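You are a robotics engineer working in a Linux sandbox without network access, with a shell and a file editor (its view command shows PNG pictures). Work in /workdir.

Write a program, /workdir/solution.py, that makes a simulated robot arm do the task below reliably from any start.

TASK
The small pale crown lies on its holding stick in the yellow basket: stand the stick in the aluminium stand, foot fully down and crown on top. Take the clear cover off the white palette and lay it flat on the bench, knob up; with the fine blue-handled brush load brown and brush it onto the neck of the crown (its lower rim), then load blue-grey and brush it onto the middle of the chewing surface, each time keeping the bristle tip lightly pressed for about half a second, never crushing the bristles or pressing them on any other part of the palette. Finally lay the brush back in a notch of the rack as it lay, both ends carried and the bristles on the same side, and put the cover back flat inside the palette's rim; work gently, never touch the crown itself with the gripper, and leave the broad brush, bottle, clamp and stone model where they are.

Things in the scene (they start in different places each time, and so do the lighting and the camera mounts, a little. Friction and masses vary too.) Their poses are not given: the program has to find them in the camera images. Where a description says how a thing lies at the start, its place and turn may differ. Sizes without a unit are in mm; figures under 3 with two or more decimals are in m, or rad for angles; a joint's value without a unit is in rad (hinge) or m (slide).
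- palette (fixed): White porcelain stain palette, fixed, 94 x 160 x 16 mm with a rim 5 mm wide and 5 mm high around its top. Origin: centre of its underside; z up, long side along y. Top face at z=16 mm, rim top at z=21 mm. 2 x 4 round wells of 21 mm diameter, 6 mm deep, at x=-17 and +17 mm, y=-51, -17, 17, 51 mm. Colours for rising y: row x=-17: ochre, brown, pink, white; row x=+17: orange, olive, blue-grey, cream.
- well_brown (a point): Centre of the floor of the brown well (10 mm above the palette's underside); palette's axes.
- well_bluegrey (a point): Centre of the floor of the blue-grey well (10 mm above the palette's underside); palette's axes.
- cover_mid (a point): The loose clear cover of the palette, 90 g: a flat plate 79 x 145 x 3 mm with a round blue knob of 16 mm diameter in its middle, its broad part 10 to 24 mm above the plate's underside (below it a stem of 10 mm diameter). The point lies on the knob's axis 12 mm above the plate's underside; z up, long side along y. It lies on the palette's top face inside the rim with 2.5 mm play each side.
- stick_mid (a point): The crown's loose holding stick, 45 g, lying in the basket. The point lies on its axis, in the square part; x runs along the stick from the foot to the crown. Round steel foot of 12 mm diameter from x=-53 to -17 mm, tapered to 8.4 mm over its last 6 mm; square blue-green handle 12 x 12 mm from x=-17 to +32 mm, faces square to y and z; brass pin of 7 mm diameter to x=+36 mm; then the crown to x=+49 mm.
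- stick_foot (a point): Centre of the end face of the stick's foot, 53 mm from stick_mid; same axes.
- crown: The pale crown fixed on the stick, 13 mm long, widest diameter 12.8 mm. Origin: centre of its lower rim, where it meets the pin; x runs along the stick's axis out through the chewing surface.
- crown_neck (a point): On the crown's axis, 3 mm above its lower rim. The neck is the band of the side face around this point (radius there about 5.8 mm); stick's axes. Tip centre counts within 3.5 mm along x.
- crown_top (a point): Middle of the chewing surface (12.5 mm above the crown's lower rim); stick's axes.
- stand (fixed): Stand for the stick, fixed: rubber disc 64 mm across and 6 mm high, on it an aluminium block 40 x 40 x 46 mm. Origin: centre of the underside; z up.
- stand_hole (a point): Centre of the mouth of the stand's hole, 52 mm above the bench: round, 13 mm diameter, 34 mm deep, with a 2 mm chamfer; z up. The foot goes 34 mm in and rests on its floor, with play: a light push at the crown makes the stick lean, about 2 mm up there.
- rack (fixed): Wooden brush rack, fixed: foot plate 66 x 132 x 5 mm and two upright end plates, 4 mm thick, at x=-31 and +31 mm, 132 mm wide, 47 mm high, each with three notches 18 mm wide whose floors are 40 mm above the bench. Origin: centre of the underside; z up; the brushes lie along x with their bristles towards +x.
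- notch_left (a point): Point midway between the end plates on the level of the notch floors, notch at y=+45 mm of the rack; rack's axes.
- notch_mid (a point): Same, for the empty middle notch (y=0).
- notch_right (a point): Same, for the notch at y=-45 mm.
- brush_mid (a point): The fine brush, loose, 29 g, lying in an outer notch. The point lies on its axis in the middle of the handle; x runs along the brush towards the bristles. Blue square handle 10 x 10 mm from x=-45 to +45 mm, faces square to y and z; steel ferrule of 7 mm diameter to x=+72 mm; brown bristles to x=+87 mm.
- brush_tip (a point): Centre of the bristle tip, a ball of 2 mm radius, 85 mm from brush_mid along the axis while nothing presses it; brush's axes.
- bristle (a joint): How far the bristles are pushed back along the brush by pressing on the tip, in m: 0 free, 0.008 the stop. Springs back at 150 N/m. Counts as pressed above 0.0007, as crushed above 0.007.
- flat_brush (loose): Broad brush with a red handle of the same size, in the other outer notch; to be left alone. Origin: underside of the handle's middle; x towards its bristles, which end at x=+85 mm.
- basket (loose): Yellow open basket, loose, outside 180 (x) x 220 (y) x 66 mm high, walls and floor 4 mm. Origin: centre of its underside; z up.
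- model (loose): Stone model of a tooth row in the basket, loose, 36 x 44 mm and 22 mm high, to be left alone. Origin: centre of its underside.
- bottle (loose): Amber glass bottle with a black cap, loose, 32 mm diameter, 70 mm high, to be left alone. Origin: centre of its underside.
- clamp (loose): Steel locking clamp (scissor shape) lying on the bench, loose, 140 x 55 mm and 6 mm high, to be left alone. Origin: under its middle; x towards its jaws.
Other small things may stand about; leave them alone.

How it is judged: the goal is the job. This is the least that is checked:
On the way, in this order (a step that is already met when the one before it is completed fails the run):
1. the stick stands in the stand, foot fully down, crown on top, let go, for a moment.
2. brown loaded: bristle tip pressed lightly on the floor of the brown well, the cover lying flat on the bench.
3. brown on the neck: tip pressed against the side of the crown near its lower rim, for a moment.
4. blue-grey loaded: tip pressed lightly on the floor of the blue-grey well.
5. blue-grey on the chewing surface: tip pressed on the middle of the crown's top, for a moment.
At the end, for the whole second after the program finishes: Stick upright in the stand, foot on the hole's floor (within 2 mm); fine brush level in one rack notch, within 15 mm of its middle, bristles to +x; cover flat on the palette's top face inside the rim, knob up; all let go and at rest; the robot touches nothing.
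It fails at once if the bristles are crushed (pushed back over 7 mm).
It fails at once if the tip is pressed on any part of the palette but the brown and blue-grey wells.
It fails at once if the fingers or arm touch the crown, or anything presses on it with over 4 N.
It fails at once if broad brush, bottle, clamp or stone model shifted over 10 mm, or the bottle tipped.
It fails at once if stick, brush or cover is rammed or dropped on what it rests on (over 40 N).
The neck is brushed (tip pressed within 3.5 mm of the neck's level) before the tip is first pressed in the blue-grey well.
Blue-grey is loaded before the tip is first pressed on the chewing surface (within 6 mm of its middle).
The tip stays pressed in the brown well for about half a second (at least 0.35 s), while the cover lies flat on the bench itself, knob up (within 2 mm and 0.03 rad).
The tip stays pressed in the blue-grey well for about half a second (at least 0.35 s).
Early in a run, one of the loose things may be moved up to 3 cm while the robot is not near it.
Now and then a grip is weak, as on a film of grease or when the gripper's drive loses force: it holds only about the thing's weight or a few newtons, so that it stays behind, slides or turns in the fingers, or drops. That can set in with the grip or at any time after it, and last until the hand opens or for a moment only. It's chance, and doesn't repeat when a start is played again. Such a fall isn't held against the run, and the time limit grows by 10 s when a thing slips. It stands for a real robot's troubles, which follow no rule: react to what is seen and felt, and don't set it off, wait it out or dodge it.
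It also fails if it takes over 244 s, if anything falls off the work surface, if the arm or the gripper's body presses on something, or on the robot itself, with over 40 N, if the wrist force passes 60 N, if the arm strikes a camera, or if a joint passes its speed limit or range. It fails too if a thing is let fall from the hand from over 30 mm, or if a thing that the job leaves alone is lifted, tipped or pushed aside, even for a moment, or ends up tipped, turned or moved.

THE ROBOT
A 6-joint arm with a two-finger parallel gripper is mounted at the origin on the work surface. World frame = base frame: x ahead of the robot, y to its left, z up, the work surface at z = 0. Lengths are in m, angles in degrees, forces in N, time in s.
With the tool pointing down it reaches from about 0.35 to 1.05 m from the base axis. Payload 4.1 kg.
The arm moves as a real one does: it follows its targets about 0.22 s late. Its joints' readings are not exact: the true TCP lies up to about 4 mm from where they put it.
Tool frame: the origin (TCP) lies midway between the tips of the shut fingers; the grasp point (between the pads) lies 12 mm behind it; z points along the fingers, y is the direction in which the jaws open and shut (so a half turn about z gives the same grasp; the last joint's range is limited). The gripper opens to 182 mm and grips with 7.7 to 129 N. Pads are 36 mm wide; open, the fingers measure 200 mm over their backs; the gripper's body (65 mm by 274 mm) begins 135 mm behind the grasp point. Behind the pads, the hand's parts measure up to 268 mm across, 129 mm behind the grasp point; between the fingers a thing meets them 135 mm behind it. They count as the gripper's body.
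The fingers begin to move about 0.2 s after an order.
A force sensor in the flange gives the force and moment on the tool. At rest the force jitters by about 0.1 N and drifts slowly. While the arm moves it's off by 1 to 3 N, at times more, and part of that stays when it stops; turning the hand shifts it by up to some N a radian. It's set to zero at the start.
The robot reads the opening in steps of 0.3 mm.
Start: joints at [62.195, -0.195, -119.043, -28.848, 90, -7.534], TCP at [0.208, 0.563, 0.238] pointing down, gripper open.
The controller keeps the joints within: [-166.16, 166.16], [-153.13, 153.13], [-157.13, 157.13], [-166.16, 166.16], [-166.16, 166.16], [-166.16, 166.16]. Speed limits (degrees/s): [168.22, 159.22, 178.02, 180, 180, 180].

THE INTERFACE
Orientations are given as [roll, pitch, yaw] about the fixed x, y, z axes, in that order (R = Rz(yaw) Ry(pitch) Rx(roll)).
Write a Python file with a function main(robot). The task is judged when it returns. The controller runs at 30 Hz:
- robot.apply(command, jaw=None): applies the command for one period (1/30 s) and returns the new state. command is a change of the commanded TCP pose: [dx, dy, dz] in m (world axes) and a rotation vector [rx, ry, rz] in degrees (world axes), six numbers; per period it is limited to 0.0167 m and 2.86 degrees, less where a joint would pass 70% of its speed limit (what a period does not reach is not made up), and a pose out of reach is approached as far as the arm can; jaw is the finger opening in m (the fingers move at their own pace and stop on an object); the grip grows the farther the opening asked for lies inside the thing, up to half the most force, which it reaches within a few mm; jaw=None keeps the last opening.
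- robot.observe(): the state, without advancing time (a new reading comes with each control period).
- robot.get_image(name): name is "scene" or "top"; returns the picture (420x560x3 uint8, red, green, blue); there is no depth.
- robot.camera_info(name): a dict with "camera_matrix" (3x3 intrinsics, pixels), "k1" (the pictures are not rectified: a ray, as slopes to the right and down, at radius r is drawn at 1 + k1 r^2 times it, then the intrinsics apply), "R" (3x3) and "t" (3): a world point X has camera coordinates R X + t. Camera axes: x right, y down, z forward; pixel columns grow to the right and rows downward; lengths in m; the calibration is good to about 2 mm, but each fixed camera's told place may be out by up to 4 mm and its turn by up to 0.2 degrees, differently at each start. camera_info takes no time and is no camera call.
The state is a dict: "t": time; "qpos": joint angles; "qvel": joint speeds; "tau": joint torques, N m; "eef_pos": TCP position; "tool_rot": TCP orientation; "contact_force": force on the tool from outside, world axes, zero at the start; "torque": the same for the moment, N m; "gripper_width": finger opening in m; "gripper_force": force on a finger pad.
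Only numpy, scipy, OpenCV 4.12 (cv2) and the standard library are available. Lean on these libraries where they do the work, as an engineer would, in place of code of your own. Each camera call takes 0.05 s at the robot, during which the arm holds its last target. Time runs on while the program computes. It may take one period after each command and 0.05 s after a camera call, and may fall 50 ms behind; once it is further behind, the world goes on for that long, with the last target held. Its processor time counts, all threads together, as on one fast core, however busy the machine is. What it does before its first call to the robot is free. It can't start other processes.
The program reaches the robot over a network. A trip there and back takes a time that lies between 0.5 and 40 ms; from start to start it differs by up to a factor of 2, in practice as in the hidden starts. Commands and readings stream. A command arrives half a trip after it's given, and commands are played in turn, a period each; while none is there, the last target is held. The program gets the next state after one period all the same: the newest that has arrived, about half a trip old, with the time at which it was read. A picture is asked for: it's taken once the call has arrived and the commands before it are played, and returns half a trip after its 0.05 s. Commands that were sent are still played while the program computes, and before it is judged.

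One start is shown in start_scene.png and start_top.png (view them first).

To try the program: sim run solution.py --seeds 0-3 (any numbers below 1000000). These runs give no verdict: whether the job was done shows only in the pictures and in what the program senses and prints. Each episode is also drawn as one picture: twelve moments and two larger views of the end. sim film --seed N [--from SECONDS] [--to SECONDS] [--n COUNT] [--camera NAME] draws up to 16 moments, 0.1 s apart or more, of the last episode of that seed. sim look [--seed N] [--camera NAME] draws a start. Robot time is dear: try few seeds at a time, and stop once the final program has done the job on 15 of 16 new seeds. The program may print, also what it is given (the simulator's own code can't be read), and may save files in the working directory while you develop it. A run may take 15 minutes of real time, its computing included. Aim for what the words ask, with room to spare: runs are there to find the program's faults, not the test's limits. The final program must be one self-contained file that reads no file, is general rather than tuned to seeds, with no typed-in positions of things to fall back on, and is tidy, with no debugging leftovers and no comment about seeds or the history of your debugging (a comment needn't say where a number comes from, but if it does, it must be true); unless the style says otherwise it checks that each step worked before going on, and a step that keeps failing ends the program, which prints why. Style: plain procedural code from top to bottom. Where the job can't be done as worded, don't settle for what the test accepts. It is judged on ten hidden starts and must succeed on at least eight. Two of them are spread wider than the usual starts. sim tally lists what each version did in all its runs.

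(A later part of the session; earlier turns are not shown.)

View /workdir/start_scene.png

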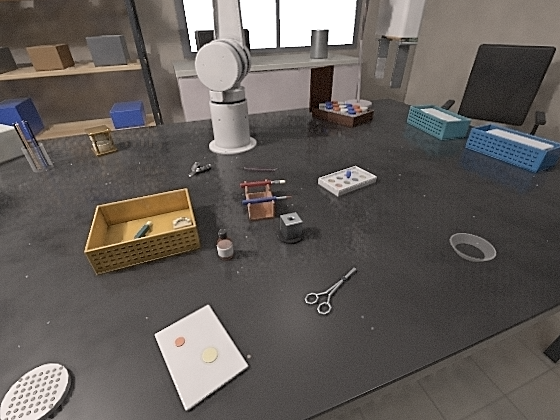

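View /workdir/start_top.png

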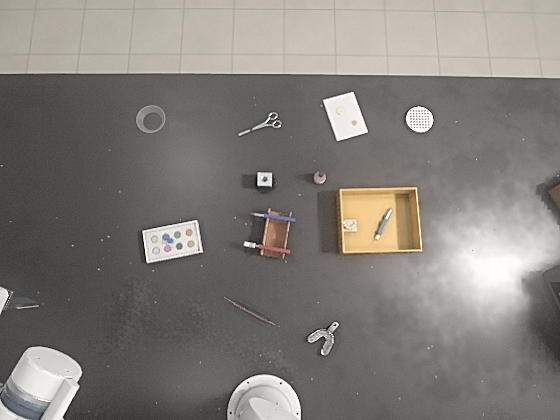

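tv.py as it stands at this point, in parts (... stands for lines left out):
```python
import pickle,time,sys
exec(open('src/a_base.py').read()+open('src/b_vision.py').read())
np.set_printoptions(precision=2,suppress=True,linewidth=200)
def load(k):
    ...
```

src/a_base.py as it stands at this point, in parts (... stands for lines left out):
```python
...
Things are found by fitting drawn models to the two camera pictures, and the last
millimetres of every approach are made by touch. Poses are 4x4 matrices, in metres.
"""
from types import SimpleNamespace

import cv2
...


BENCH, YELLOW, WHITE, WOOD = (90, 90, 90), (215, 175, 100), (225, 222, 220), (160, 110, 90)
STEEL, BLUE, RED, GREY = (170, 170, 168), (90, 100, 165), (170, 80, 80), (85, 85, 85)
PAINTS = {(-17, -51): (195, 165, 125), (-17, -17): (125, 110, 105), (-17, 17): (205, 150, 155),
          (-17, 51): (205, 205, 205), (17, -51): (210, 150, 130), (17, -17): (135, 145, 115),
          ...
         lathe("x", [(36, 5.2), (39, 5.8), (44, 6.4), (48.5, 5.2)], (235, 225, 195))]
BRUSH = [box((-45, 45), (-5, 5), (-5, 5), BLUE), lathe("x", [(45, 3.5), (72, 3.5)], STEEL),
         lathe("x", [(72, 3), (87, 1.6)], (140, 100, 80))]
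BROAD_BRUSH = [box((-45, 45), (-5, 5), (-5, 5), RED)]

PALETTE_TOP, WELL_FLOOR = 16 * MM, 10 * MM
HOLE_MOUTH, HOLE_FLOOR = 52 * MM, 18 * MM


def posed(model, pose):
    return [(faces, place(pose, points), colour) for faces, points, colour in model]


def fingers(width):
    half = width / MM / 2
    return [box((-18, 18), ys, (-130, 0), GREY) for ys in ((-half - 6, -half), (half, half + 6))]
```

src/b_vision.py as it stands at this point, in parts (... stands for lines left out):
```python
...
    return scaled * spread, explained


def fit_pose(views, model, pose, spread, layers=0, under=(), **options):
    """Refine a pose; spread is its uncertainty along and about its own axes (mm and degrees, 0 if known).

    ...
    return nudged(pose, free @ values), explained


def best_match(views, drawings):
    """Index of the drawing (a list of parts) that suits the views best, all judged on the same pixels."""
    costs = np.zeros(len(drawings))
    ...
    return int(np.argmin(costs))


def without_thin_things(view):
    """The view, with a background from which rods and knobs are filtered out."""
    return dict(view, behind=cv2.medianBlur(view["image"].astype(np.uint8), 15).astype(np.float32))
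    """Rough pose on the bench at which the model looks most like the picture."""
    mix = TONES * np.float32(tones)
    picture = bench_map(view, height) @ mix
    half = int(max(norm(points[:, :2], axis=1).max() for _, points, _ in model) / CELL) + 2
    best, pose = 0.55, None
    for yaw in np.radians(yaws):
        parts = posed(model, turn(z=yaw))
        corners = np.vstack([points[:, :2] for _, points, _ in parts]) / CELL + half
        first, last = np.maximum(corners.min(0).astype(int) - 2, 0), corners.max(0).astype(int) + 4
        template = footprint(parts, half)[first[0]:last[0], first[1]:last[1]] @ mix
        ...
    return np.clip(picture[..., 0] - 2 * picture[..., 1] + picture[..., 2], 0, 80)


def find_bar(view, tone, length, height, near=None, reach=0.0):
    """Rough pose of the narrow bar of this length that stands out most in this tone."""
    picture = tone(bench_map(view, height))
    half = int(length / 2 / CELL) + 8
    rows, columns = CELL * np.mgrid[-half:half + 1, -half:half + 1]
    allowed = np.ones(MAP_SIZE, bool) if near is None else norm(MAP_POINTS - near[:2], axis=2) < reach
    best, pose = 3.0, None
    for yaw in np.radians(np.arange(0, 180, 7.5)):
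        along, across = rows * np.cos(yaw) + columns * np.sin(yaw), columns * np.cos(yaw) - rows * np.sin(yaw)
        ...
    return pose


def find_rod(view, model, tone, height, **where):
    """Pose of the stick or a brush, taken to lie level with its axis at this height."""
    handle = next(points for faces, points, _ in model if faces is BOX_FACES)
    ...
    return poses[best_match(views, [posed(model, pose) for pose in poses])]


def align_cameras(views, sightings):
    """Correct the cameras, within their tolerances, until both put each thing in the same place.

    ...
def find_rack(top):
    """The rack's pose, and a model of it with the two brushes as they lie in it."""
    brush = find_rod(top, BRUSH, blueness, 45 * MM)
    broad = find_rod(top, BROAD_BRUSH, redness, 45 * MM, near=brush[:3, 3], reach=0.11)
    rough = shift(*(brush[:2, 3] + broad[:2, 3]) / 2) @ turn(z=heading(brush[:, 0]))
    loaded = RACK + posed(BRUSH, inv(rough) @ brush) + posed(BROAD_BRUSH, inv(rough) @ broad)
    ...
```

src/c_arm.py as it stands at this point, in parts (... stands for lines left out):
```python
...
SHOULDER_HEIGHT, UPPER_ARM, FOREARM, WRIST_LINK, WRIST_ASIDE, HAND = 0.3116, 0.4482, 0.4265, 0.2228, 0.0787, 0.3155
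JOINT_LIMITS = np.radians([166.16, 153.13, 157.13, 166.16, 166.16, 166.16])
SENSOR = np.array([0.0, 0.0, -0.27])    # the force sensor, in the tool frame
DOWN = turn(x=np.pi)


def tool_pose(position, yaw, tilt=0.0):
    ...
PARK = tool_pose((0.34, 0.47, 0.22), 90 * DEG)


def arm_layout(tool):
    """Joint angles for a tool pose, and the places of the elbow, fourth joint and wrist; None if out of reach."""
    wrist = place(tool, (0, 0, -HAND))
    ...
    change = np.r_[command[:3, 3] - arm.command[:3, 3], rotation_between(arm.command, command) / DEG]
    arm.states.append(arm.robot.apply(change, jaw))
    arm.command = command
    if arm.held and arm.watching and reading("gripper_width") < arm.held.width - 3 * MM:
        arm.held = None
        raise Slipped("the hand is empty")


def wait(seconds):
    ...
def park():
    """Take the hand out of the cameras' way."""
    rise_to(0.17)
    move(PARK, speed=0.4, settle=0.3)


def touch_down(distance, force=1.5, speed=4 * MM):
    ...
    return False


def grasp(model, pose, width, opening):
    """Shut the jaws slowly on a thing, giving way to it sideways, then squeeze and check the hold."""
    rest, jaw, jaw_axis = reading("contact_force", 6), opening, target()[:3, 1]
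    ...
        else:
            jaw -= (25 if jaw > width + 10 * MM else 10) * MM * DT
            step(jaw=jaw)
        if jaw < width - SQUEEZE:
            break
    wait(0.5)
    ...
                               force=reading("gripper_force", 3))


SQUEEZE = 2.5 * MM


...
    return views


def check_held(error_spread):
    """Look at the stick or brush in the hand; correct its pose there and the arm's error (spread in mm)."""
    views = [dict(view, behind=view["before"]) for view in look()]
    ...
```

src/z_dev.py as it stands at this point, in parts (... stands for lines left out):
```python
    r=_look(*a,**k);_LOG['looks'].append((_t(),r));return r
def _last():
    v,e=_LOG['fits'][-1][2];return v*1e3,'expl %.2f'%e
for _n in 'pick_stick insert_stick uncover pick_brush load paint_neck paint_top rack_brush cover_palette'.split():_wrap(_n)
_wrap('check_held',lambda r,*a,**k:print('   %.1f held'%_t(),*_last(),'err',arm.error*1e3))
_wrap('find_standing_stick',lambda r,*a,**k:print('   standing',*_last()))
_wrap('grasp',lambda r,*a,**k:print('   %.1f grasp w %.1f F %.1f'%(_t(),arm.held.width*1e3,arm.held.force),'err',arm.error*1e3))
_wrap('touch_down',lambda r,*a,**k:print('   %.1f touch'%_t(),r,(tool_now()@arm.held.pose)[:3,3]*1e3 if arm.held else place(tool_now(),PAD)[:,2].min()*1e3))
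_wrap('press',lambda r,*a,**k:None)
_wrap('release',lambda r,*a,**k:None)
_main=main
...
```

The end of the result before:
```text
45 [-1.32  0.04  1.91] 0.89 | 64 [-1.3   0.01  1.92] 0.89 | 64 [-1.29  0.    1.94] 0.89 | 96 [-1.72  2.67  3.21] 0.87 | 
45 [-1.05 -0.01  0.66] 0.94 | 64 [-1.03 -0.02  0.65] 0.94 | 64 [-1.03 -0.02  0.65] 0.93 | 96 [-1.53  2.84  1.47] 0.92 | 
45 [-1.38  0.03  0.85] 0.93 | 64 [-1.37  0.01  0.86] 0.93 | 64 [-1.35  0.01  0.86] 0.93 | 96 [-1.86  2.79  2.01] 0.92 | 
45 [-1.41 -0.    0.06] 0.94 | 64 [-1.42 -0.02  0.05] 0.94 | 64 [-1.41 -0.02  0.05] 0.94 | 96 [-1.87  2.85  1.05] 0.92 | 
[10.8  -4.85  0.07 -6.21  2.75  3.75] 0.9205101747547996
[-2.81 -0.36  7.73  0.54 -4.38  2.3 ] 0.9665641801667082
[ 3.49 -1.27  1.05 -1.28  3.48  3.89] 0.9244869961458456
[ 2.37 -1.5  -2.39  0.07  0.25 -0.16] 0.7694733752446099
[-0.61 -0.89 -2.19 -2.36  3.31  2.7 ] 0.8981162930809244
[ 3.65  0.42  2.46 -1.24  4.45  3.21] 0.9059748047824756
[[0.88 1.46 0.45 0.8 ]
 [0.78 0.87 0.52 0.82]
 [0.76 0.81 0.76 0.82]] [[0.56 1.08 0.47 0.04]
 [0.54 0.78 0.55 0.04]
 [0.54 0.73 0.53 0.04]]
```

```bash
cd /workdir; python3 - <<'E'
from ed import *
between('src/a_base.py','KNOB = ','PALETTE = ','''KNOB = [lathe("z", [(3, 5), (10, 5)], (70, 100, 190)), lathe("z", [(10, 8), (23, 8)], (60, 85, 160)),
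        lathe("z", [(24, 7.5)], (70, 100, 190))]
COVER = [box((-39.5, 39.5), (-72.5, 72.5), (0, 3), (140, 142, 145))] + KNOB
''')
between('src/a_base.py','STICK = ','BROAD_BRUSH','''STICK = [tube((-53, 4.4), (-47, 6.2), STEEL), tube((-47, 6.2), (-17, 6.2), STEEL),
         box((-17, 32), (-6, 6), (-6, 6), (90, 120, 120)), lathe("x", [(32, 3.5), (36, 3.5)], (170, 145, 80)),
         tube((36, 5.5), (47, 6.5), IVORY), lathe("x", [(47, 6), (48.5, 5)], IVORY)]
BRUSH = [box((-45, 45), (-5, 5), (-5, 5), BLUE), tube((45, 3.6), (72, 3.6), STEEL),
         lathe("x", [(72, 3), (87, 1.6)], (140, 100, 80))]
''')
rep('src/a_base.py','STEEL, BLUE, RED, GREY = (170, 170, 168), (90, 100, 165), (170, 80, 80), (85, 85, 85)','STEEL, BLUE, RED, GREY, IVORY = (170, 170, 168), (90, 100, 165), (170, 80, 80), (85, 85, 85), (235, 225, 195)',
'HOLE_MOUTH, HOLE_FLOOR = 52 * MM, 18 * MM\n','''HOLE_MOUTH, HOLE_FLOOR = 52 * MM, 18 * MM
BASKET_FLOOR, NOTCH_FLOOR, NOTCH_SPACING = 4 * MM, 40 * MM, 45 * MM
FOOT, NECK, CROWN_TOP, TIP = (np.array([x * MM, 0, 0]) for x in (-53, 39, 48.5, 85))
BROWN_WELL, BLUE_GREY_WELL = (-17 * MM, -17 * MM), (17 * MM, 17 * MM)
PAD = MM * np.array([(-18, 0, 0), (18, 0, 0)])    # corners of a pad, in the tool frame
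''')
between('src/a_base.py','def fingers',None,'''def corners_of(parts):
    return np.vstack([points for _, points, _ in parts])


def handle_of(rod_model):
    return next(points for faces, points, _ in rod_model if faces is BOX_FACES)


def fingers(width):
    """The two tapering fingers at this opening, in the tool frame."""
    parts = []
    for side in (-1, 1):
        faces, points, colour = box((-17.3, 17.3), sorted((0, side)), (-130, 0), GREY)
        points[:, 1] = points[:, 1] * np.where(points[:, 2] < 0, 15, 7.5) + side * width / 2
        parts.append((faces, points, colour))
    return parts


''')
f='src/b_vision.py'
between(f,'def best_match','def without_thin','''def best_match(views, count, draw, blur=0.9, handicap=1.0):
    """Which of draw(0 .. count - 1, camera) suits the views best, all judged on the same pixels."""
    costs = np.zeros(count)
    for view in views:
        drawings = [draw(i, view["camera"]) for i in range(count)]
        area = patch(view, sum((measured for measured, _ in drawings), []), blur)
        for i, (_, parts) in enumerate(drawings if area else []):
            miss, tint = mismatch(area, parts, blur)
            costs[i] += (miss ** 2).sum() + 3 * (tint ** 2).sum()
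    costs[1:] *= handicap
    return int(np.argmin(costs))


def best_pose(views, model, poses, layers=0, under=(), blur=0.9):
    return poses[best_match(views, len(poses), lambda i, camera: drawn(camera, model, poses[i], layers, under), blur)]


''')
between(f,'def fit_pose','def best_match','''def drawn(camera, model, pose, layers, under):
    """The posed model, and the order of drawing: what is under it, its first layers as listed, then far to near."""
    parts = posed(model, pose)
    return parts, list(under) + parts[:layers] + far_to_near(camera, parts[layers:])


def fit_pose(views, model, pose, spread, layers=0, under=(), **options):
    """Refine a pose; spread is its uncertainty along and about its own axes (mm and degrees, 0 if known)."""
    spread = np.array(spread) * np.repeat([MM, DEG], 3)
    free = np.eye(6)[:, spread > 0]

    def draw(values, camera):
        return drawn(camera, model, nudged(pose, free @ values), layers, under)

    values, explained = fit(views, draw, spread[spread > 0], **options)
    return nudged(pose, free @ values), explained


''')
rep(f,'def find_bar(view, tone, length, height, near=None, reach=0.0):','''def near(pose, reach):
    """The cells of the bench map within reach of a pose."""
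    return norm(MAP_POINTS - pose[:2, 3], axis=2) < reach


def find_bar(view, tone, length, height, allowed):''',
'''    allowed = np.ones(MAP_SIZE, bool) if near is None else norm(MAP_POINTS - near[:2], axis=2) < reach
''','','''        corners = np.vstack([points[:, :2] for _, points, _ in parts]) / CELL + half''','''        corners = corners_of(parts)[:, :2] / CELL + half''',
'max(norm(points[:, :2], axis=1).max() for _, points, _ in model)','norm(corners_of(model)[:, :2], axis=1).max()','near=brush[:3, 3], reach=0.11','near(brush, 0.11)')
between(f,'def find_rod','def align_cameras','''def find_rod(view, model, tone, height, allowed=True):
    """Pose of the stick or a brush, taken to lie level with its axis at this height."""
    handle = handle_of(model)[:, 0]
    bar = find_bar(view, tone, np.ptp(handle), height, allowed)
    views = [without_thin_things(view)]
    poses = [fit_pose(views, model, bar @ turn(z=yaw) @ shift(-handle.mean()), (5, 3, 0, 0, 0, 6))[0]
             for yaw in (0, np.pi)]
    return best_pose(views, model, poses)


def along_sight(view, point, height):
    """The point at this height that the camera sees in line with the given one."""
    centre = eye(view["camera"])
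    return centre + (point - centre) * (height - centre[2]) / (point[2] - centre[2])


def find_fallen_rod(views, model, level):
    """Height and slope of a rod that looks, from above, as if it lay at the pose `level`."""
    half = handle_of(model)[:, 2].max()
    poses = []
    for height in half + MM * np.array([0, 8, 16, 24, 32, 40, 48]):
        for slope in np.radians([0, -15, 15, -30, 30]):
            ends = [along_sight(views[0], place(level, (x, 0, 0)), height - x * np.tan(slope)) for x in (-0.04, 0.04)]
            pose = shift(*np.mean(ends, 0)) @ turn(z=heading(ends[1] - ends[0])) @ turn(y=slope)
            if corners_of(posed(model, pose))[:, 2].min() > -4 * MM:
                poses.append(pose)
    views = [without_thin_things(view) for view in views]
    under = posed(PALETTE, world.palette) + posed(RACK, world.rack)
    rough = best_pose(views, model, poses, under=under, blur=1.4)
    pose, _ = fit_pose(views, model, rough, (4, 3, 4, 0, 6, 4), under=under)
    if pose[2, 3] < half + 2.5 * MM:
        return shift(*pose[:2, 3], half) @ turn(z=heading(pose[:, 0]))
    return pose


def find_cover(views):
    """Pose of the cover, wherever it lies. On the palette only its knob shows."""
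    picture = cv2.GaussianBlur(bench_map(views[0], 30 * MM), (0, 0), 1)
    blue = picture[..., 2] - picture[..., :2].max(-1)
    ring = cv2.circle(np.zeros((15, 15), np.uint8), (7, 7), 7, 1)
    blob = blue - np.maximum(cv2.dilate(blue, ring), 0)
    if blob.max() < 10:
        raise Failed("the cover's knob is not to be seen")
    knob = np.r_[MAP_POINTS.reshape(-1, 2)[blob.argmax()], 30 * MM]
    yaw = heading(world.palette[:, 0])
    poses = [shift(*along_sight(views[0], knob, height + 20 * MM)) @ shift(z=-20 * MM) @ turn(z=yaw)
             for height in MM * np.arange(0, 25, 8)]
    under = posed(PALETTE, world.palette)
    plain = [without_thin_things(view) for view in views]
    cover, _ = fit_pose(plain, KNOB, best_pose(plain, KNOB, poses, 3, under), (3, 3, 4, 0, 0, 0), 3, under)
    if cover[2, 3] > 5 * MM:
        return cover
    poses = [shift(*cover[:2, 3]) @ turn(z=yaw + change) for change in np.radians(np.arange(-90, 90, 7.5))]
    return fit_pose(views, COVER, best_pose(views[:1], COVER, poses, 4, under, 1.4), (3, 3, 0, 0, 0, 4), 4, under)[0]


''')
f='src/c_arm.py'
rep(f,'''DOWN = turn(x=np.pi)
''','''START_JOINTS = np.radians([62.195, -0.195, -119.043, -28.848, 90, -7.534])
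OPENING = 32 * MM
SQUEEZE = 2.5 * MM     # how far inside a thing the jaws are sent
DOWN = turn(x=np.pi)
''','''def arm_layout(tool):''','''def tool_at(joints):
    q1, q2, q3, q4, q5, q6 = joints
    return (turn(z=q1) @ shift(z=SHOULDER_HEIGHT) @ turn(y=q2) @ shift(z=UPPER_ARM) @ turn(y=-q3 - np.pi / 2)
            @ shift(FOREARM) @ turn(y=q4) @ shift(WRIST_LINK, WRIST_ASIDE) @ turn(x=q5 - np.pi / 2) @ turn(z=-q6)
            @ DOWN @ shift(z=HAND))


def arm_layout(tool):''',
'''    if arm.held and arm.watching and reading("gripper_width") < arm.held.width - 3 * MM:
        arm.held = None
        raise Slipped("the hand is empty")
''','''    if arm.held and reading("gripper_width") < arm.held.width - 1.2 * MM and reading("gripper_force", 3) < 1:
        arm.held = None
        raise Slipped("the hand is empty")
''','''    move(PARK, speed=0.4, settle=0.3)
''','''    move(PARK, speed=0.4, settle=0.3)
''')
between(f,'def grasp(','def look(','''def grasp(model, pose, width):
    """Shut the jaws slowly on a thing, giving way to it sideways, then squeeze and check the hold."""
    rest, jaw, jaw_axis = reading("contact_force", 6), OPENING, target()[:3, 1]
    for _ in range(round(6 / DT)):
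        push = (reading("contact_force", 2) - rest) @ jaw_axis
        if abs(push) > 2.5 and reading("gripper_width") > width:
            jaw = max(jaw, reading("gripper_width"))
            step(shift(*(np.sign(push) * 3 * MM * DT * jaw_axis)) @ target(), jaw)
        else:
            jaw -= (25 if jaw > width + 10 * MM else 10) * MM * DT
            step(jaw=jaw)
        if jaw < width - SQUEEZE - 1 * MM:
            break
    wait(0.5)
    if abs(reading("gripper_width") - width) > 2.2 * MM or reading("gripper_force", 3) < FIRM_GRIP:
        raise Failed(f"bad grip: {reading('gripper_width') / MM:.1f} mm, {reading('gripper_force', 3):.0f} N")
    in_hand = inv(tool_now()) @ pose
    in_hand[1, 3] = 0
    arm.held = SimpleNamespace(model=model, pose=in_hand, width=reading("gripper_width"))


def check_grip():
    if reading("gripper_force", 5) < FIRM_GRIP:
        raise Slipped("the grip has gone weak")


def release():
    """Open the jaws slowly and draw the fingers back along their length."""
    arm.held = None
    for jaw in np.linspace(min(reading("gripper_width"), OPENING), OPENING, 18):
        step(jaw=jaw)
    wait(0.35)


def holding(pose):
    """Tool pose that puts the held thing at this pose."""
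    return pose @ inv(arm.held.pose)


def held_now():
    return tool_now() @ arm.held.pose


''')
rep(f,'SQUEEZE = 2.5 * MM ','FIRM_GRIP = 20.0       # N; a sound grip reads about three times this\nSQUEEZE = 3.5 * MM ','width - SQUEEZE - 1 * MM','width - SQUEEZE','Open the jaws slowly and draw the fingers back along their length.','Open the jaws slowly.')
between(f,'def check_held',None,'''def check_held():
    """Look at the rod in the hand and correct its pose there, and the arm's error. Tells whether it had shifted."""
    views = [dict(view, behind=view["before"]) for view in look()]
    tool, held = tool_now(), arm.held
    axis = place(held.pose, np.outer(np.linspace(-0.05, 0.05, 51), (1, 0, 0)))
    off_pad = np.maximum(abs(axis[:, 0]) - PAD[1, 0], axis[:, 2])
    pivot = shift(*axis[off_pad <= max(off_pad.min(), 0)].mean(0))

    def in_hand(values):
        return pivot @ turn(y=values[5]) @ inv(pivot) @ held.pose @ shift(values[3], 0, values[4])

    def draw(values, camera):
        hand = shift(*values[:3]) @ tool
        parts = posed(held.model, hand @ in_hand(values))
        far, close = far_to_near(camera, posed(fingers(held.width), hand))
        return parts, [far] + far_to_near(camera, parts) + [close]

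    def fit_from(start, spread):
        values, explained = fit(views, lambda change, camera: draw(start + change, camera),
                                np.array(spread) * np.r_[[MM] * 5, DEG], blurs=(2.5, 1.4, 0.9))
        return start + values, explained

    fits = [fit_from(np.zeros(6), (2.5, 2.5, 2, 4, 1.5, 3))]
    guesses = [fits[0][0]] + [np.r_[fits[0][0][:3], slide * MM, 0, swing * DEG]
                              for slide in (-24, -12, 0, 12, 24) for swing in (-90, -70, -50, -35, -22, -10, 0,
                                                                               10, 22, 35, 50, 70, 90)]
    best = best_match(views, len(guesses), lambda i, camera: draw(guesses[i], camera), blur=2.0)
    if best:
        fits.append(fit_from(guesses[best], (2.5, 2.5, 2, 8, 5, 8)))
    values, explained = fits[best_match(views, len(fits), lambda i, camera: draw(fits[i][0], camera), handicap=1.03)]
    if explained < 0.5:
        raise Slipped("it is not to be seen in the hand")
    arm.error = arm.error + values[:3]
    held.pose = in_hand(values)
    return abs(values[3]) > 9 * MM or abs(values[4]) > 5 * MM or abs(values[5]) > 3.5 * DEG


''')
E
cat > src/d_task.py <<'E'
# ---------------------------------------------------------------- picking up and putting down

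def rod_grasp(rod, tilt, corner):
    """Tool pose across a rod, leaning towards its +x by tilt, with the pads' lowest corner at this rod point."""
    tool = rod @ shift(*corner) @ turn(y=tilt) @ DOWN @ shift(-np.sign(tilt) * PAD[1, 0])
    return tool if np.cos(heading(tool[:, 0]) - heading(tool[:, 3]) - 45 * DEG) > 0 else tool @ turn(z=np.pi)


def fingers_clear(tool):
    """Whether the open fingers keep away from the basket's walls, the rack's plates and the stand."""
    edges = place(tool, [(x, y, z) for x in PAD[:, 0] for y in np.linspace(-1, 1, 5) * (OPENING / 2 + 8 * MM)
                         for z in np.linspace(-0.13, 0, 44)])
    for pose, parts in ((world.basket, BASKET[1:]), (world.rack, RACK[1:]), (world.stand, STAND[1:2])):
        points = place(inv(pose), edges)
        for _, corners, _ in parts:
            if np.any(np.all((points > corners.min(0) - 5 * MM) & (points < corners.max(0) + 5 * MM), axis=1)):
                return False
    return True


def plan_grasp(rod, tilts, corner):
    for tilt in np.radians(tilts):
        tool = rod_grasp(rod, tilt, corner)
        if reachable(tool) and reachable(shift(z=0.12) @ tool) and fingers_clear(tool):
            return tool
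    raise Failed("there is no room for the hand")


def with_clear_view(tool, parts):
    """The nearest pose to one side of this one from which the arm hides none of the parts from above."""
    camera, shape = world.cameras[0], world.first[0].shape
    wanted = outline_mask(camera, parts, shape, 5)
    for side in np.outer(np.arange(0, 0.4, 0.04), (1, -1)).ravel():
        pose = turn(z=side / norm(tool[:2, 3])) @ tool
        if reachable(pose):
            hiding = arm_parts(pose) + posed(fingers(OPENING), pose)
            if not np.any(wanted & outline_mask(camera, hiding, shape, 0)):
                return pose
    return PARK


def reach_down(tool, feel=False):
    """Lower the open fingers to this pose or, with feel, to just above what they meet about there."""
    move(shift(z=0.075) @ tool, speed=0.25, settle=0.2)
    move(shift(z=7 * MM * feel) @ tool, speed=0.05, settle=0.4, stop_force=6)
    if feel and touch_down(13 * MM):
        arm.error = arm.error + UP * (tool[2, 3] - FLOOR_GAP - tool_now()[2, 3])
        move_by(FLOOR_GAP * UP, settle=0.8)


def free_spot(view):
    """Pose on the bench, near the palette and turned like it, with room for the cover."""
    picture = cv2.medianBlur(bench_map(view, 0.0), 5)
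    slopes = np.dstack([cv2.Sobel(picture, cv2.CV_32F, *order) for order in ((1, 0), (0, 1))])
    clutter = norm(slopes, axis=2) / (cv2.blur(picture.mean(2), (15, 15)) + 40)
    yaw = heading(world.palette[:, 0])
    window = footprint(posed([box((-62, 62), (-95, 95), (0, 1), WHITE)], turn(z=yaw)), 48)[..., 0] > 150
    clutter = cv2.dilate(clutter, window.astype(np.uint8))
    cost = (np.maximum(clutter - 0.3, 0) + norm(MAP_POINTS - world.palette[:2, 3], axis=2)
            + cv2.blur(picture.mean(2), (41, 41)) / 1000)
    radius = norm(MAP_POINTS, axis=2)
    cost[(radius < 0.46) | (radius > 0.8) | (MAP_POINTS[..., 0] < 0.36) | (abs(MAP_POINTS[..., 1]) > 0.5)] = np.inf
    cost[near(world.stand, 0.17) | near(world.rack, 0.17) | near(world.basket, 0.22)] = np.inf
    if clutter.flat[cost.argmin()] > 0.7:
        raise Failed("there is no free place on the bench")
    return shift(*MAP_POINTS.reshape(-1, 2)[cost.argmin()]) @ turn(z=yaw)


def set_rod_down():
    """Lay the held rod on a free place of the bench, as level as the hand allows, to be grasped afresh."""
    spot = free_spot({"camera": world.cameras[0], "image": world.backgrounds[0]})
    rise_to(0.17)
    with suppress(Slipped):
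        wait(0.4)
        check_held()
    if not arm.held:
        return
    shape = np.vstack([corners_of(posed(arm.held.model, arm.held.pose)), PAD])
    yaw = 90 * DEG * np.sign(heading(target()[:, 0]))
    options = [tool_pose(spot[:3, 3] + 0.03 * UP, yaw, tilt) for tilt in np.radians(np.arange(-60, 61, 2))]
    tool = min(filter(reachable, options), key=lambda pose: abs((pose @ arm.held.pose)[2, 0]))
    tool = shift(*(spot - tool @ arm.held.pose)[:2, 3], -place(tool, shape)[:, 2].min()) @ tool
    move(shift(z=0.13) @ tool, speed=0.2)
    move(shift(z=5 * MM) @ tool, speed=0.05, settle=0.4, stop_force=3)
    if arm.held.model is STICK or place(held_now(), TIP)[2] > 10 * MM:    # never feel with the bristles
        touch_down(10 * MM)


def clear_hand():
    """After a mishap: put down whatever is still held, and open the hand."""
    with suppress(Failed):
        if arm.held and arm.held.model is COVER:
            lay_cover_aside(margin=20 * MM)
        elif arm.held:
            set_rod_down()
    release()


def attempt(name, action, done, tries=4):
    """Do action(views) until done(views) confirms it, looking at the bench with the arm out of the way."""
    for _ in range(tries):
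        try:
            action(world.views)
        except Failed as reason:
            print(f"{name}: {reason}")
            clear_hand()
        park()
        world.views = look()
        with suppress(Failed):
            if done(world.views):
                return
    raise Failed(f"{name} did not work in {tries} tries")


# ---------------------------------------------------------------- the stick

def find_stick(views):
    top = views[0]
    world.basket = find_basket(top)
    inside = np.all(abs(place(inv(world.basket), np.dstack([MAP_POINTS, np.zeros(MAP_SIZE)]))[..., :2])
                    < (80 * MM, 100 * MM), axis=2)
    changed = abs(bench_map(top, 0.01) - bench_map(dict(top, image=world.first[0]), 0.01)).max(2) > 25
    changed = cv2.dilate(changed.astype(np.uint8), np.ones((15, 15), np.uint8)) > 0
    stick = find_rod(top, STICK, greenness, BASKET_FLOOR + 6 * MM, inside | changed)
    if np.all(abs((inv(world.basket) @ stick)[:2, 3]) < (86 * MM, 106 * MM)):
        return stick
    return find_fallen_rod(views, STICK, stick)


def pick_stick(views):
    """Grasp the handle with the hand leaning over the crown, so that it can still point down once turned."""
    stick = find_stick(views)
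    tool = plan_grasp(stick, (38, 34, 30, 26, 22), (21 * MM, 0, FLOOR_GAP - 6 * MM))
    step(jaw=OPENING)
    move(with_clear_view(shift(z=0.14) @ tool, posed(STICK, stick)), speed=0.4, settle=0.4)
    again, explained = fit_pose([without_thin_things(look()[0])], STICK, stick, (4, 4, 0, 0, 0, 4))
    if explained < 0.5 or norm((again - stick)[:3, 3]) > 3 * MM:
        raise Failed("the stick has been moved")
    reach_down(tool, feel=True)
    grasp(STICK, stick, 12 * MM)
    move_by(0.13 * UP, speed=0.12)
    check_grip()


def over_hole(height):
    """Tool pose with the stick upright, its foot this high over the hole, and the hand on the left."""
    foot = shift(*place(world.stand, (HOLE_MOUTH + height) * UP))
    options = [holding(foot @ turn(z=yaw) @ turn(y=-np.pi / 2) @ shift(*-FOOT)) for yaw in (STICK_YAW, STICK_YAW - np.pi)]
    return min(options, key=lambda tool: tool[1, 2])


def lower_into_hole():
    """Push the foot down the hole, yielding sideways, until it is felt on the floor."""
    rest = reading("contact_force", 8)
    for _ in range(round(14 / DT)):
        force, tool = reading("contact_force", 2) - rest, tool_now()
        sideways = norm(force[:2])
        to_go = place(held_now(), FOOT)[2] - HOLE_FLOOR
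        landed = force[2] > 2 + 0.8 * sideways and to_go < 4 * MM
        if landed or place(tool, PAD)[:, 2].min() < HOLE_MOUTH - 1 * MM and to_go < 15 * MM:
            step(shift(z=tool[2, 3] - target()[2, 3] + 0.1 * MM) @ target())
            return
        if to_go < -6 * MM or norm(force) > 20:
            break
        change = -UP * DT * (8 if 5 * MM < to_go < 27 * MM else 4.5) * MM * np.clip((6 - force[2]) / 3, -0.3, 1)
        if sideways > 0.8:    # aim at where the push says the hole is; summing the push would hunt against stiction
            hole = tool[:2, 3] + force[:2] / sideways * min(0.3 + 0.14 * sideways, 1.2) * MM
            change[:2] = 0.12 * (hole - target()[:2, 3])
        step(shift(*change) @ target())
    raise Failed("the stick does not go into the hole")


def stand_stick(views):
    pick_stick(views)
    move(over_hole(0.075), about=place(arm.held.pose, FOOT))
    for _ in range(4):
        move(over_hole(25 * MM), speed=0.1, about=place(arm.held.pose, FOOT), settle=0.5, stop_force=6)
        if not check_held():
            break
    else:
        raise Slipped("the stick keeps turning in the hand")
    move(over_hole(4 * MM), speed=0.03, settle=0.5, stop_force=5)
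    lower_into_hole()
    wait(0.3)
    release()
    move_by(-0.06 * target()[:3, 2], speed=0.1)


def stick_stands(views):
    """Whether the stick is seen fully down in the stand; if so, world.stick is its pose, with its slight lean."""
    upright = shift(*place(world.stand, HOLE_FLOOR * UP)) @ turn(z=STICK_YAW) @ turn(y=-np.pi / 2)
    visible = posed([tube((-19, 6.2), (-17, 6.2), STEEL)] + STICK[2:], shift(*-FOOT))
    views = [dict(view, behind=first) for view, first in zip(views, world.first)]
    foot, explained = fit_pose(views, visible, upright, (3, 0, 0, 0, 1.5, 1.5))
    if explained < 0.6 or abs(foot[2, 3] - HOLE_FLOOR) > 2.5 * MM:
        return False
    world.stick = shift(z=HOLE_FLOOR - foot[2, 3]) @ foot @ shift(*-FOOT)
    return True


# ---------------------------------------------------------------- the cover

def pick_cover(cover):
    yaw = heading(cover[:, 0]) + np.pi / 2
    tool = tool_pose(place(cover, 8.5 * MM * UP), yaw if np.sin(yaw) > 0 else yaw - np.pi)
    move(shift(z=0.12) @ tool, speed=0.4)
    reach_down(tool)
    grasp(COVER, cover, 15 * MM)
    move_by(0.045 * UP, speed=0.06)
    check_grip()


def lower_cover(pose, margin):
    """Feel for the held cover's support from this far above the pose; returns its height above the pose there."""
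    move(shift(z=margin) @ holding(pose), speed=0.05, settle=0.5, stop_force=6)
    if not touch_down(margin + 6 * MM):
        raise Failed("the cover found no support")
    wait(0.3)
    return held_now()[2, 3] - pose[2, 3]


def lay_cover_aside(margin):
    rise_to(0.07)
    move(shift(z=0.06) @ holding(world.spot), speed=0.2, settle=0.1)
    if lower_cover(world.spot, margin) < 4 * MM:
        world.cover_left_at = shift(*-arm.error) @ held_now()


def cover_seat():
    return world.palette @ shift(z=PALETTE_TOP)


def take_cover_off(views):
    world.spot, world.cover_left_at = free_spot(views[0]), None
    pick_cover(cover_seat() if cover_is_on(views) else world.cover)
    lay_cover_aside(margin=7 * MM)
    release()


def cover_is_off(views):
    """Whether the cover lies on the bench, clear of the palette. Where it was let go calibrates the arm."""
    world.cover = find_cover(views)
    outline = place(inv(world.palette) @ world.cover, COVER[0][1])[:, :2].astype(np.float32)
    overlap, _ = cv2.intersectConvexConvex(cv2.convexHull(outline),
                                           cv2.convexHull(PALETTE[0][1][:, :2].astype(np.float32)))
    if world.cover[2, 3] > 0 or overlap > 0:
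        return False
    if world.cover_left_at is not None and norm((world.cover - world.cover_left_at)[:3, 3] - arm.error) < 8 * MM:
        world.cover_error = (world.cover - world.cover_left_at)[:3, 3]
    return True


def put_cover_on(views):
    if not cover_is_off(views):
        return take_cover_off(views)
    arm.error, world.spot, world.cover_left_at = world.cover_error, world.cover, None
    pick_cover(world.cover)
    seat = cover_seat() @ turn(z=np.pi * (world.cover[:3, 0] @ world.palette[:3, 0] < 0))
    move(shift(z=0.045) @ holding(seat), speed=0.2, settle=0.1)
    check_grip()
    for x, y in 2 * MM * np.array([(0, 0), (1, 0), (-1, 0), (0, 1), (0, -1)]):
        if lower_cover(seat @ shift(x, y), 8.5 * MM) < 2.2 * MM:
            return release()
        move_by(4 * MM * UP, speed=0.03)
    raise Failed("the cover rests on the rim")


def cover_is_on(views):
    """Whether the knob is seen where it is when the cover lies flat inside the rim."""
    world.cover = find_cover(views)
    if norm((world.cover - cover_seat())[:3, 3]) > 10 * MM:
        return False
    knob, _ = fit_pose(views, KNOB, cover_seat(), (3, 3, 3, 0, 0, 0), 3, posed(PALETTE, world.palette))
    return bool(np.all(abs((inv(cover_seat()) @ knob)[:3, 3]) < MM * np.array([3.6, 3.6, 3.0])))


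# ---------------------------------------------------------------- the brush

def brush_in_notch(views):
    """The fine brush's pose and the pose of the notch it lies in properly (None if it does not)."""
    level = find_rod(views[0], BRUSH, blueness, NOTCH_FLOOR + 5 * MM)
    row = np.clip(np.round((inv(world.rack) @ level)[1, 3] / NOTCH_SPACING), -1, 1)
    notch = world.rack @ shift(0, row * NOTCH_SPACING, NOTCH_FLOOR + 5 * MM)
    brush, _ = fit_pose([without_thin_things(view) for view in views], BRUSH, level, (3, 3, 3, 0, 3, 3),
                        under=posed(RACK, world.rack))
    off = inv(notch) @ brush
    if np.all(abs(off[:3, 3] - 0.8 * MM * UP) < MM * np.array([13, 5.5, 2.5])) and off[0, 0] > np.cos(8 * DEG):
        return level, notch
    return find_fallen_rod(views, BRUSH, level), None


def pick_brush(views):
    """Grasp the handle with the hand leaning back, so that the brush can be held both level and upright."""
    brush, notch = brush_in_notch(views)
    if notch is None:
        corner = (BRUSH_CORNER, 0, FLOOR_GAP - 5 * MM)
    else:
        world.notch, off = notch, inv(notch) @ brush
        corner = (BRUSH_CORNER - off[0, 3], -off[1, 3] / 2, -12 * MM)
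    tool = plan_grasp(brush, (-32, -26, -20, -38), corner)
    move(shift(z=0.12) @ tool, speed=0.4)
    reach_down(tool, feel=notch is None)
    grasp(BRUSH, brush, 10 * MM)
    move_by((0.135 - brush[2, 3]) * UP, speed=0.1, settle=0.4)
    check_grip()
    if check_held():
        raise Slipped("the brush shifted as it was lifted")


def press(spot):
    """Advance the brush along its axis until the bristles are felt, keep them lightly pressed, and draw back.

    Their force (0.15 N per mm) drowns in the force reading but shows clearly in the moment.
    """
    axis = held_now()[:3, 0]
    lever = np.cross(place(held_now(), TIP) - place(tool_now(), SENSOR), -axis)
    rest = reading("torque", 10)

    def depth():
        return (place(held_now(), TIP) - spot) @ axis

    def felt(count):
        return np.median([(state["torque"] - rest) @ lever / (lever @ lever) for state in arm.states[-count:]])

    pressed = False
    while not pressed and depth() < 4.2 * MM:
        step(shift(*(4.5 * MM * DT * axis)) @ target())
        if felt(3) > 0.22 or depth() >= 4.2 * MM:
            wait(0.3)
            pressed = felt(4) > 0.25
    reached = depth()
    move_by(-0.02 * axis, speed=0.08)
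    return pressed and reached > -2 * MM


def dab(spot, pitch, standoff):
    """Press the bristles, pitched down this much, on a spot: the place of the tip's centre as it first touches."""
    brush = shift(*spot) @ turn(z=BRUSH_YAW) @ turn(y=pitch) @ shift(*-TIP)
    tip = place(arm.held.pose, TIP)
    ready = holding(brush @ shift(-standoff))
    move_by(max(TRAVEL_HEIGHT - place(target(), tip)[2], 0) * UP, speed=0.2)
    move(shift(z=max(TRAVEL_HEIGHT - place(ready, tip)[2], 0)) @ ready, about=tip)
    for _ in range(3):
        move(holding(brush @ shift(-standoff)), speed=0.15, settle=0.4)
        check_grip()
        if check_held():
            raise Slipped("the brush has shifted in the hand")
        move(holding(brush @ shift(-11 * MM)), speed=0.05, settle=0.6)
        check_grip()
        if press(spot):
            return
    raise Failed("the bristles do not meet the spot")


def load(well):
    dab(place(world.palette, (*well, WELL_FLOOR + TIP_RADIUS)), 85 * DEG, 45 * MM)


def paint_neck():
    """The stick first leans away from the brush as far as its play allows; only then do the bristles bend."""
    ahead, aside = turn(z=BRUSH_YAW)[:3, :2].T
    neck = place(world.stand, (HOLE_FLOOR + (NECK - FOOT)[0] + 0.5 * MM) * UP)
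    lean = (place(world.stick, NECK) - neck) @ aside
    dab(neck + 0.6 * lean * aside + (NECK_PLAY - NECK_RADIUS - TIP_RADIUS) * ahead, 6 * DEG, 25 * MM)
    move_by(-0.025 * ahead, speed=0.1, settle=0.3)
    stick_stands(look())


def paint_top():
    dab(place(world.stick, CROWN_TOP) + TIP_RADIUS * UP, 85 * DEG, 35 * MM)


def rack_brush():
    def over(height):
        corner = min(place(inv(arm.held.pose), PAD), key=lambda point: point[2])
        slide = np.clip(BRUSH_CORNER - corner[0], -5 * MM, 5 * MM)    # keeps the fingers between the plates
        return holding(world.notch @ shift(slide, 0, height))

    tip = place(arm.held.pose, TIP)
    move_by(max(TRAVEL_HEIGHT - place(target(), tip)[2], 0) * UP, speed=0.2)
    move(over(TRAVEL_HEIGHT - world.notch[2, 3]), about=tip)
    for _ in range(3):
        move(over(0.04), speed=0.15, settle=0.4)
        if not check_held():
            break
    if not fingers_clear(over(0)):
        raise Slipped("the brush is held too badly to go into the rack")
    move(over(10 * MM), speed=0.05, settle=0.5, stop_force=5)
    if not touch_down(15 * MM, force=1.2) or held_now()[2, 3] > world.notch[2, 3] + 4 * MM:
        raise Failed("the brush missed the notch")
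    wait(0.2)
    release()


def use_brush(views):
    """Do the strokes that are still to be done, and lay the brush back."""
    pick_brush(views)
    while world.strokes:
        world.strokes[0]()
        world.strokes.pop(0)
    rack_brush()


def brush_work_done(views):
    return not world.strokes and brush_in_notch(views)[1] is not None


# ---------------------------------------------------------------- the job

def main(robot):
    arm.robot, arm.states, arm.held = robot, [robot.observe()], None
    arm.command, arm.error = tool_at(START_JOINTS), np.zeros(3)
    world.cameras, world.backgrounds = [robot.camera_info(name) for name in ("top", "scene")], {}
    world.strokes = [lambda: load(BROWN_WELL), paint_neck, lambda: load(BLUE_GREY_WELL), paint_top]
    try:
        world.views = look(3)
        world.first = [view["image"] for view in world.views]
        survey(world.views)
        world.notch = world.rack @ shift(z=NOTCH_FLOOR + 5 * MM)
        attempt("standing the stick", stand_stick, stick_stands)
        world.cover_error = arm.error
        attempt("taking the cover off", take_cover_off, cover_is_off)
        arm.error = world.cover_error
        attempt("painting", use_brush, brush_work_done)
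        attempt("putting the cover on", put_cover_on, cover_is_on)
        if not stick_stands(world.views):
            raise Failed("the stick no longer stands in the stand")
        print("Done.")
    except Failed as reason:
        print("Stopped:", reason)
E
python3 - <<'E'
from ed import *
rep('src/d_task.py','''# ---------------------------------------------------------------- picking up and putting down
''','''# ---------------------------------------------------------------- picking up and putting down

FLOOR_GAP = 1.2 * MM       # left under the fingers when they shut on something that lies on a floor
''','''# ---------------------------------------------------------------- the stick
''','''# ---------------------------------------------------------------- the stick

STICK_YAW = 105 * DEG      # the hand leans this way as it stands the stick, in view of both cameras

''','''# ---------------------------------------------------------------- the brush
''','''# ---------------------------------------------------------------- the brush

BRUSH_YAW = 90 * DEG       # the brush works side-on to the scene camera
BRUSH_CORNER = -5 * MM     # place of the pads' lowest corner along the handle
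TRAVEL_HEIGHT = 0.15       # of the tip; clears the standing stick
TIP_RADIUS, NECK_RADIUS, NECK_PLAY = 2 * MM, 5.8 * MM, 2.3 * MM

''','''something that lies on a floor
''','''something that lies on a floor

''')
rep('src/a_base.py','from types','from contextlib import suppress\nfrom types')
rep('src/z_dev.py',"'pick_stick insert_stick uncover pick_brush load paint_neck paint_top rack_brush cover_palette'","'stand_stick lower_into_hole take_cover_off pick_brush load paint_neck paint_top rack_brush put_cover_on set_rod_down'",
"_wrap('find_standing_stick',lambda r,*a,**k:print('   standing',*_last()))","""_wrap('stick_stands',lambda r,*a,**k:print('   standing',r,*_last()))
_wrap('cover_is_on',lambda r,*a,**k:print('   cover on',r,*_last()))
_wrap('cover_is_off',lambda r,*a,**k:print('   cover off',r,world.cover[:3,3]*1e3,'yaw %.1f'%(rotation_between(world.palette,world.cover)[2]/DEG),_last()[1],'err',world.cover_error*1e3))
_wrap('brush_in_notch',lambda r,*a,**k:print('   brush',(inv(r[1])@r[0])[:3,3]*1e3 if r[1] is not None else r[0][:3,3]*1e3,r[1] is not None,*_last()))
_wrap('lower_into_hole',lambda r,*a,**k:print('   %.1f foot'%_t(),(place(held_now(),FOOT)-world.stand[:3,3])*1e3,'pad %.1f'%(place(tool_now(),PAD)[:,2].min()*1e3)))
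def _pr(r,spot):
    S=arm.states[-60:];T=[shift(*arm.error)@sensed_pose(s)@arm.held.pose for s in S];d=[(place(t,TIP)-spot)@t[:3,0] for t in T];i=int(np.argmax(d))
    ax=T[i][:3,0];lv=np.cross(place(T[i],TIP)-place(T[i]@inv(arm.held.pose),SENSOR),-ax);k=[j for j,s in enumerate(arm.states) if s['t']<=_LOG['marks'][-1][0]]
    rest=np.mean([arm.states[j]['torque'] for j in k[-10:]],0);F=np.array([(s['torque']-rest)@lv/(lv@lv) for s in S]);F=np.median([F[:-2],F[1:-1],F[2:]],0)
    print('   press',r,'depth %.1f'%(d[i]*1e3),'F %.2f'%F[:i+9].max(),'t>.12N %.2f'%((F[:i+12]>.12).sum()*DT),'off',(place(T[i],TIP)-spot)*1e3)""","_wrap('press',lambda r,*a,**k:None)","_wrap('press',_pr)","arm.held.force","reading('gripper_force')",
"print('   %.1f held'%_t(),*_last(),'err',arm.error*1e3)","print('   %.1f held'%_t(),r,[(f[2][0]*1e3,round(float(f[2][1]),2)) for f in _LOG['fits'] if f[0]==_t()],'err',arm.error*1e3)")
E
sh build.sh; python3 -c "
from solution import *
print(tool_at(START_JOINTS)[:3,3]-[0.2076411 , 0.56243536, 0.23777928], np.degrees(arm_layout(tool_at(START_JOINTS))[0]))" && sim run dev.py --seeds 0-1; python3 show.py fits l
```

```text
[0.00022026 0.00044159 0.00073715] [  62.195   -0.195 -119.043  -28.848   90.      -7.534]
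seed 0: stopped at 157.67 s: the program stopped with an error, or used up its computing time (157.67 s, 10.74 s of it while the program computed)
  peaks (forces smoothed over 0.04 s; joint_speed as a share of its limit): {'wrist_N': 20.64, 'joint_speed': 0.41}
  printed:
    Traceback (most recent call last):
      File "/workdir/dev.py", line 1297, in main
        fn='logs/%03d_%d.pkl'%(len(_os.listdir('logs')),int(world.stand[0,3]*1e4));_pk.dump(_LOG,open(fn,'wb'));print(fn)
                                                                                   ~~~~~~~~^^^^^^^^^^^^^^^^^^^^
    OSError: [Errno 27] File too large
    0.0 stand_stick
       15.6 touch True 5.769905640886712
       18.9 grasp w 11.2 F 65.1 err [ 0.   0.  -1.8]
       26.4 held True [(array([   3.9,    1. ,    1.9,    2.3,   -0.6, -100.8]), 0.96)] err [3.9 1.  0.1]
       27.8 held False [(array([-0.5,  0. ,  0.5, -0.3, -0.9, -3.8]), 0.96), (array([-0.1,  0.1,  0.1, -0.3, -1. , -4.8]), 0.96)] err [3.4 1.  0.6]
    30.2 lower_into_hole
       36.5 foot [-1.6 -0.4 18.8] pad 64.0
       standing True [ 0.7  5.1 12.4] expl 0.93
    41.6 take_cover_off
       cover on True [1.3 0.4 1.4] expl 0.89
    49.6   !! grasp bad grip: 15.6 mm, 5 N
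    49.6   !! take_cover_off bad grip: 15.6 mm, 5 N
    taking the cover off: bad grip: 15.6 mm, 5 N
       cover off False [468.6 200.1  17.3] yaw 0.0 expl 0.89 err [3.4 1.  0.6]
    53.6 take_cover_off
       cover on True [1.6 0.4 1.3] expl 0.90
       61.7 grasp w 14.7 F 64.5 err [3.4 1.  0.6]
       68.4 touch True [602.7 190.    0.2]
       cover off True [604.5 190.2   0. ] yaw 0.4 expl 0.91 err [5.  1.1 0.4]
    73.0 pick_brush
       brush [ 2.9 -0.9  0. ] True [ 0.3  0.2  0.6 -5.3  1. ] expl 0.84
       82.7 grasp w 9.6 F 64.5 err [5.  1.1 0.4]
       84.5 held False [(array([ -3. ,  -3.8,   0.5,   4. ,   1.9, -27.5]), 0.71)] err [ 1.9 -2.7  0.9]
    84.5 load
       88.8 held False [(array([ 2.4,  4.2, -0.5, -1.9, -2.6, 24.5]), 0.93)] err [4.4 1.5 0.4]
       press True depth 0.6 F 0.44 t>.12N 0.63 off [ 0.1 -0.1 -0.6]
    94.4 paint_neck
       98.5 held False [(array([-1.9, -4.9,  0.5,  1.4,  1.9, -4.9]), 0.88)] err [ 2.5 -3.4  0.9]
       press True depth 1.8 F 0.30 t>.12N 1.87 off [-1.   1.8 -0.5]
       standing True [ 0.8 31.6  7.7] expl 0.92
    105.5 load
       110.1 held False [(array([ 1.7,  4.4, -0.4, -0.9, -1.8,  7.5]), 0.9), (array([-0.1,  0.6,  0.1, -0.9, -2.3,  8.7]), 0.9)] err [4.2 1.1 0.5]
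       press True depth 2.3 F 0.41 t>.12N 0.83 off [ 0.1  0.1 -2.3]
    116.2 paint_top
       119.2 held False [(array([-0.2, -1.1, -0.3,  0.5, -0.2,  2.2]), 0.9), (array([-0.1, -0.1, -0.1,  0.5, -0.1,  2.2]), 0.9)] err [ 4.  -0.   0.1]
       press True depth 2.8 F 0.41 t>.12N 0.77 off [ 0.   0.1 -2.8]
    125.0 rack_brush
       128.2 held False [(array([-2.5, -2.9, -0.6,  1.5,  2.2, 15.2]), 0.82)] err [ 1.5 -2.9 -0.5]
       132.8 touch True [428.4 -86.2  45.7]
       brush [ 4.6 -0.8  0. ] True [ 0.1  0.2  0.6 -3.6  0.5] expl 0.85
    137.5 put_cover_on
       cover off True [604.5 190.2   0. ] yaw 0.4 expl 0.91 err [5.  1.1 0.4]
       146.6 grasp w 14.7 F 64.5 err [5.  1.1 0.4]
       153.1 touch True [467.2 200.2  15.7]
       cover on True [0.5 0.1 1.4] expl 0.91
       standing True [ 0.5 32.7 11. ] expl 0.93
    Done.
    end 157.4
seed 1: stopped at 145.81 s: the program stopped with an error, or used up its computing time (145.81 s, 10.01 s of it while the program computed)
  peaks (forces smoothed over 0.04 s; joint_speed as a share of its limit): {'wrist_N': 11.38, 'joint_speed': 0.4}
  printed:
    Traceback (most recent call last):
      File "/workdir/dev.py", line 1297, in main
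        fn='logs/%03d_%d.pkl'%(len(_os.listdir('logs')),int(world.stand[0,3]*1e4));_pk.dump(_LOG,open(fn,'wb'));print(fn)
                                                                                   ~~~~~~~~^^^^^^^^^^^^^^^^^^^^
    OSError: [Errno 27] File too large
    0.0 stand_stick
       14.9 touch True 5.534842543116063
       18.1 grasp w 11.2 F 64.4 err [ 0.   0.  -1.5]
       25.1 held True [(array([  2.8,   3.9,   0.8,   2.3,  -1.3, -71.3]), 0.94)] err [ 2.8  3.9 -0.7]
       26.6 held False [(array([  0.4,  -1.5,   0.4,  -0.7,   0.1, -15.2]), 0.95), (array([  0. ,  -0.1,  -0. ,  -0.7,   0.2, -15.4]), 0.95)] err [ 3.1  2.4 -0.3]
    29.0 lower_into_hole
       35.5 foot [ 0.9 -0.3 18.2] pad 58.8
       standing True [ 1.5 -4.1 -5.6] expl 0.94
    41.7 take_cover_off
       cover on True [ 0.2 -0.9  1.7] expl 0.88
       49.3 grasp w 14.7 F 64.5 err [ 3.1  2.4 -0.3]
       56.1 touch True [557.6 370.1   0.3]
       cover off True [558.2 371.1   0. ] yaw -0.4 expl 0.93 err [ 3.5  3.3 -0.6]
    60.3 pick_brush
       brush [ 1.2 -2.1  0. ] True [-0.8 -0.1  0.8 12.  -0.8] expl 0.78
       69.7 grasp w 9.6 F 64.5 err [ 3.5  3.3 -0.6]
       71.6 held False [(array([ -1.2,  -3.7,   1. ,   3.1,   0.8, -20.4]), 0.87)] err [ 2.3 -0.3  0.4]
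    71.6 load
       76.1 held False [(array([ 1.2,  4.2,  1.3,  2.3, -2. , 34.8]), 0.92)] err [3.5 3.8 1.7]
       press True depth 2.8 F 0.39 t>.12N 0.83 off [ 0.2  0.1 -2.8]
    82.0 paint_neck
       86.5 held False [(array([ -1.4,  -4.5,  -1.9,   0.3,   1.6, -17. ]), 0.83)] err [ 2.1 -0.6 -0.2]
       press True depth 4.7 F 0.41 t>.12N 1.53 off [-0.7  4.7 -0.4]
       standing True [ 1.6 29.6 -4.1] expl 0.91
    93.2 load
       98.2 held False [(array([ 1.4,  4.2,  1.2, -0.5, -1.1, 19.9]), 0.93), (array([-0. ,  0.3,  0.1, -0.5, -1.4, 20.4]), 0.93)] err [3.4 3.5 0.9]
       press True depth 2.5 F 0.44 t>.12N 0.80 off [ 0.2  0.1 -2.5]
    104.3 paint_top
       108.4 held False [(array([ 0.3, -1.6, -0.5, -0.8, -0.7, -8.7]), 0.96), (array([ 0. , -0. , -0. , -0.8, -0.7, -8.8]), 0.96)] err [3.7 1.9 0.4]
       press True depth 3.4 F 0.42 t>.12N 0.83 off [-0.   0.2 -3.4]
    114.4 rack_brush
       117.7 held False [(array([ -1.4,  -3.4,   0.8,   0.5,   1. , -33.5]), 0.91)] err [ 2.4 -1.5  1.2]
       122.0 touch True [568.5  -2.7  46.9]
       brush [ 5.8 -0.7  0. ] True [-0.2 -0.4  0.9 18.1  4. ] expl 0.79
    126.5 put_cover_on
       cover off True [558.2 371.1   0. ] yaw -0.4 expl 0.93 err [ 3.5  3.4 -0.6]
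       135.0 grasp w 14.7 F 64.5 err [ 3.5  3.4 -0.6]
       141.5 touch True [437.2 301.8  15.7]
       cover on True [ 0.7 -1.4  1.5] expl 0.88
       standing True [ 1.5 30.8 -5.8] expl 0.94
    Done.
    end 145.5
seed 0 drawn, picture: /workdir/pics/film_45_0.png
seed 1 drawn, picture: /workdir/pics/film_45_1.png
2 run
Traceback (most recent call last):
  File "/workdir/show.py", line 4, in <module>
    fn=sorted(glob.glob('logs/%s*'%(sys.argv[2] if sys.argv[2]!='l' else '')))[-1];G=pickle.load(open(fn,'rb'))
                                                                                     ~~~~~~~~~~~^^^^^^^^^^^^^^^
_pickle.UnpicklingError: pickle data was truncated
```

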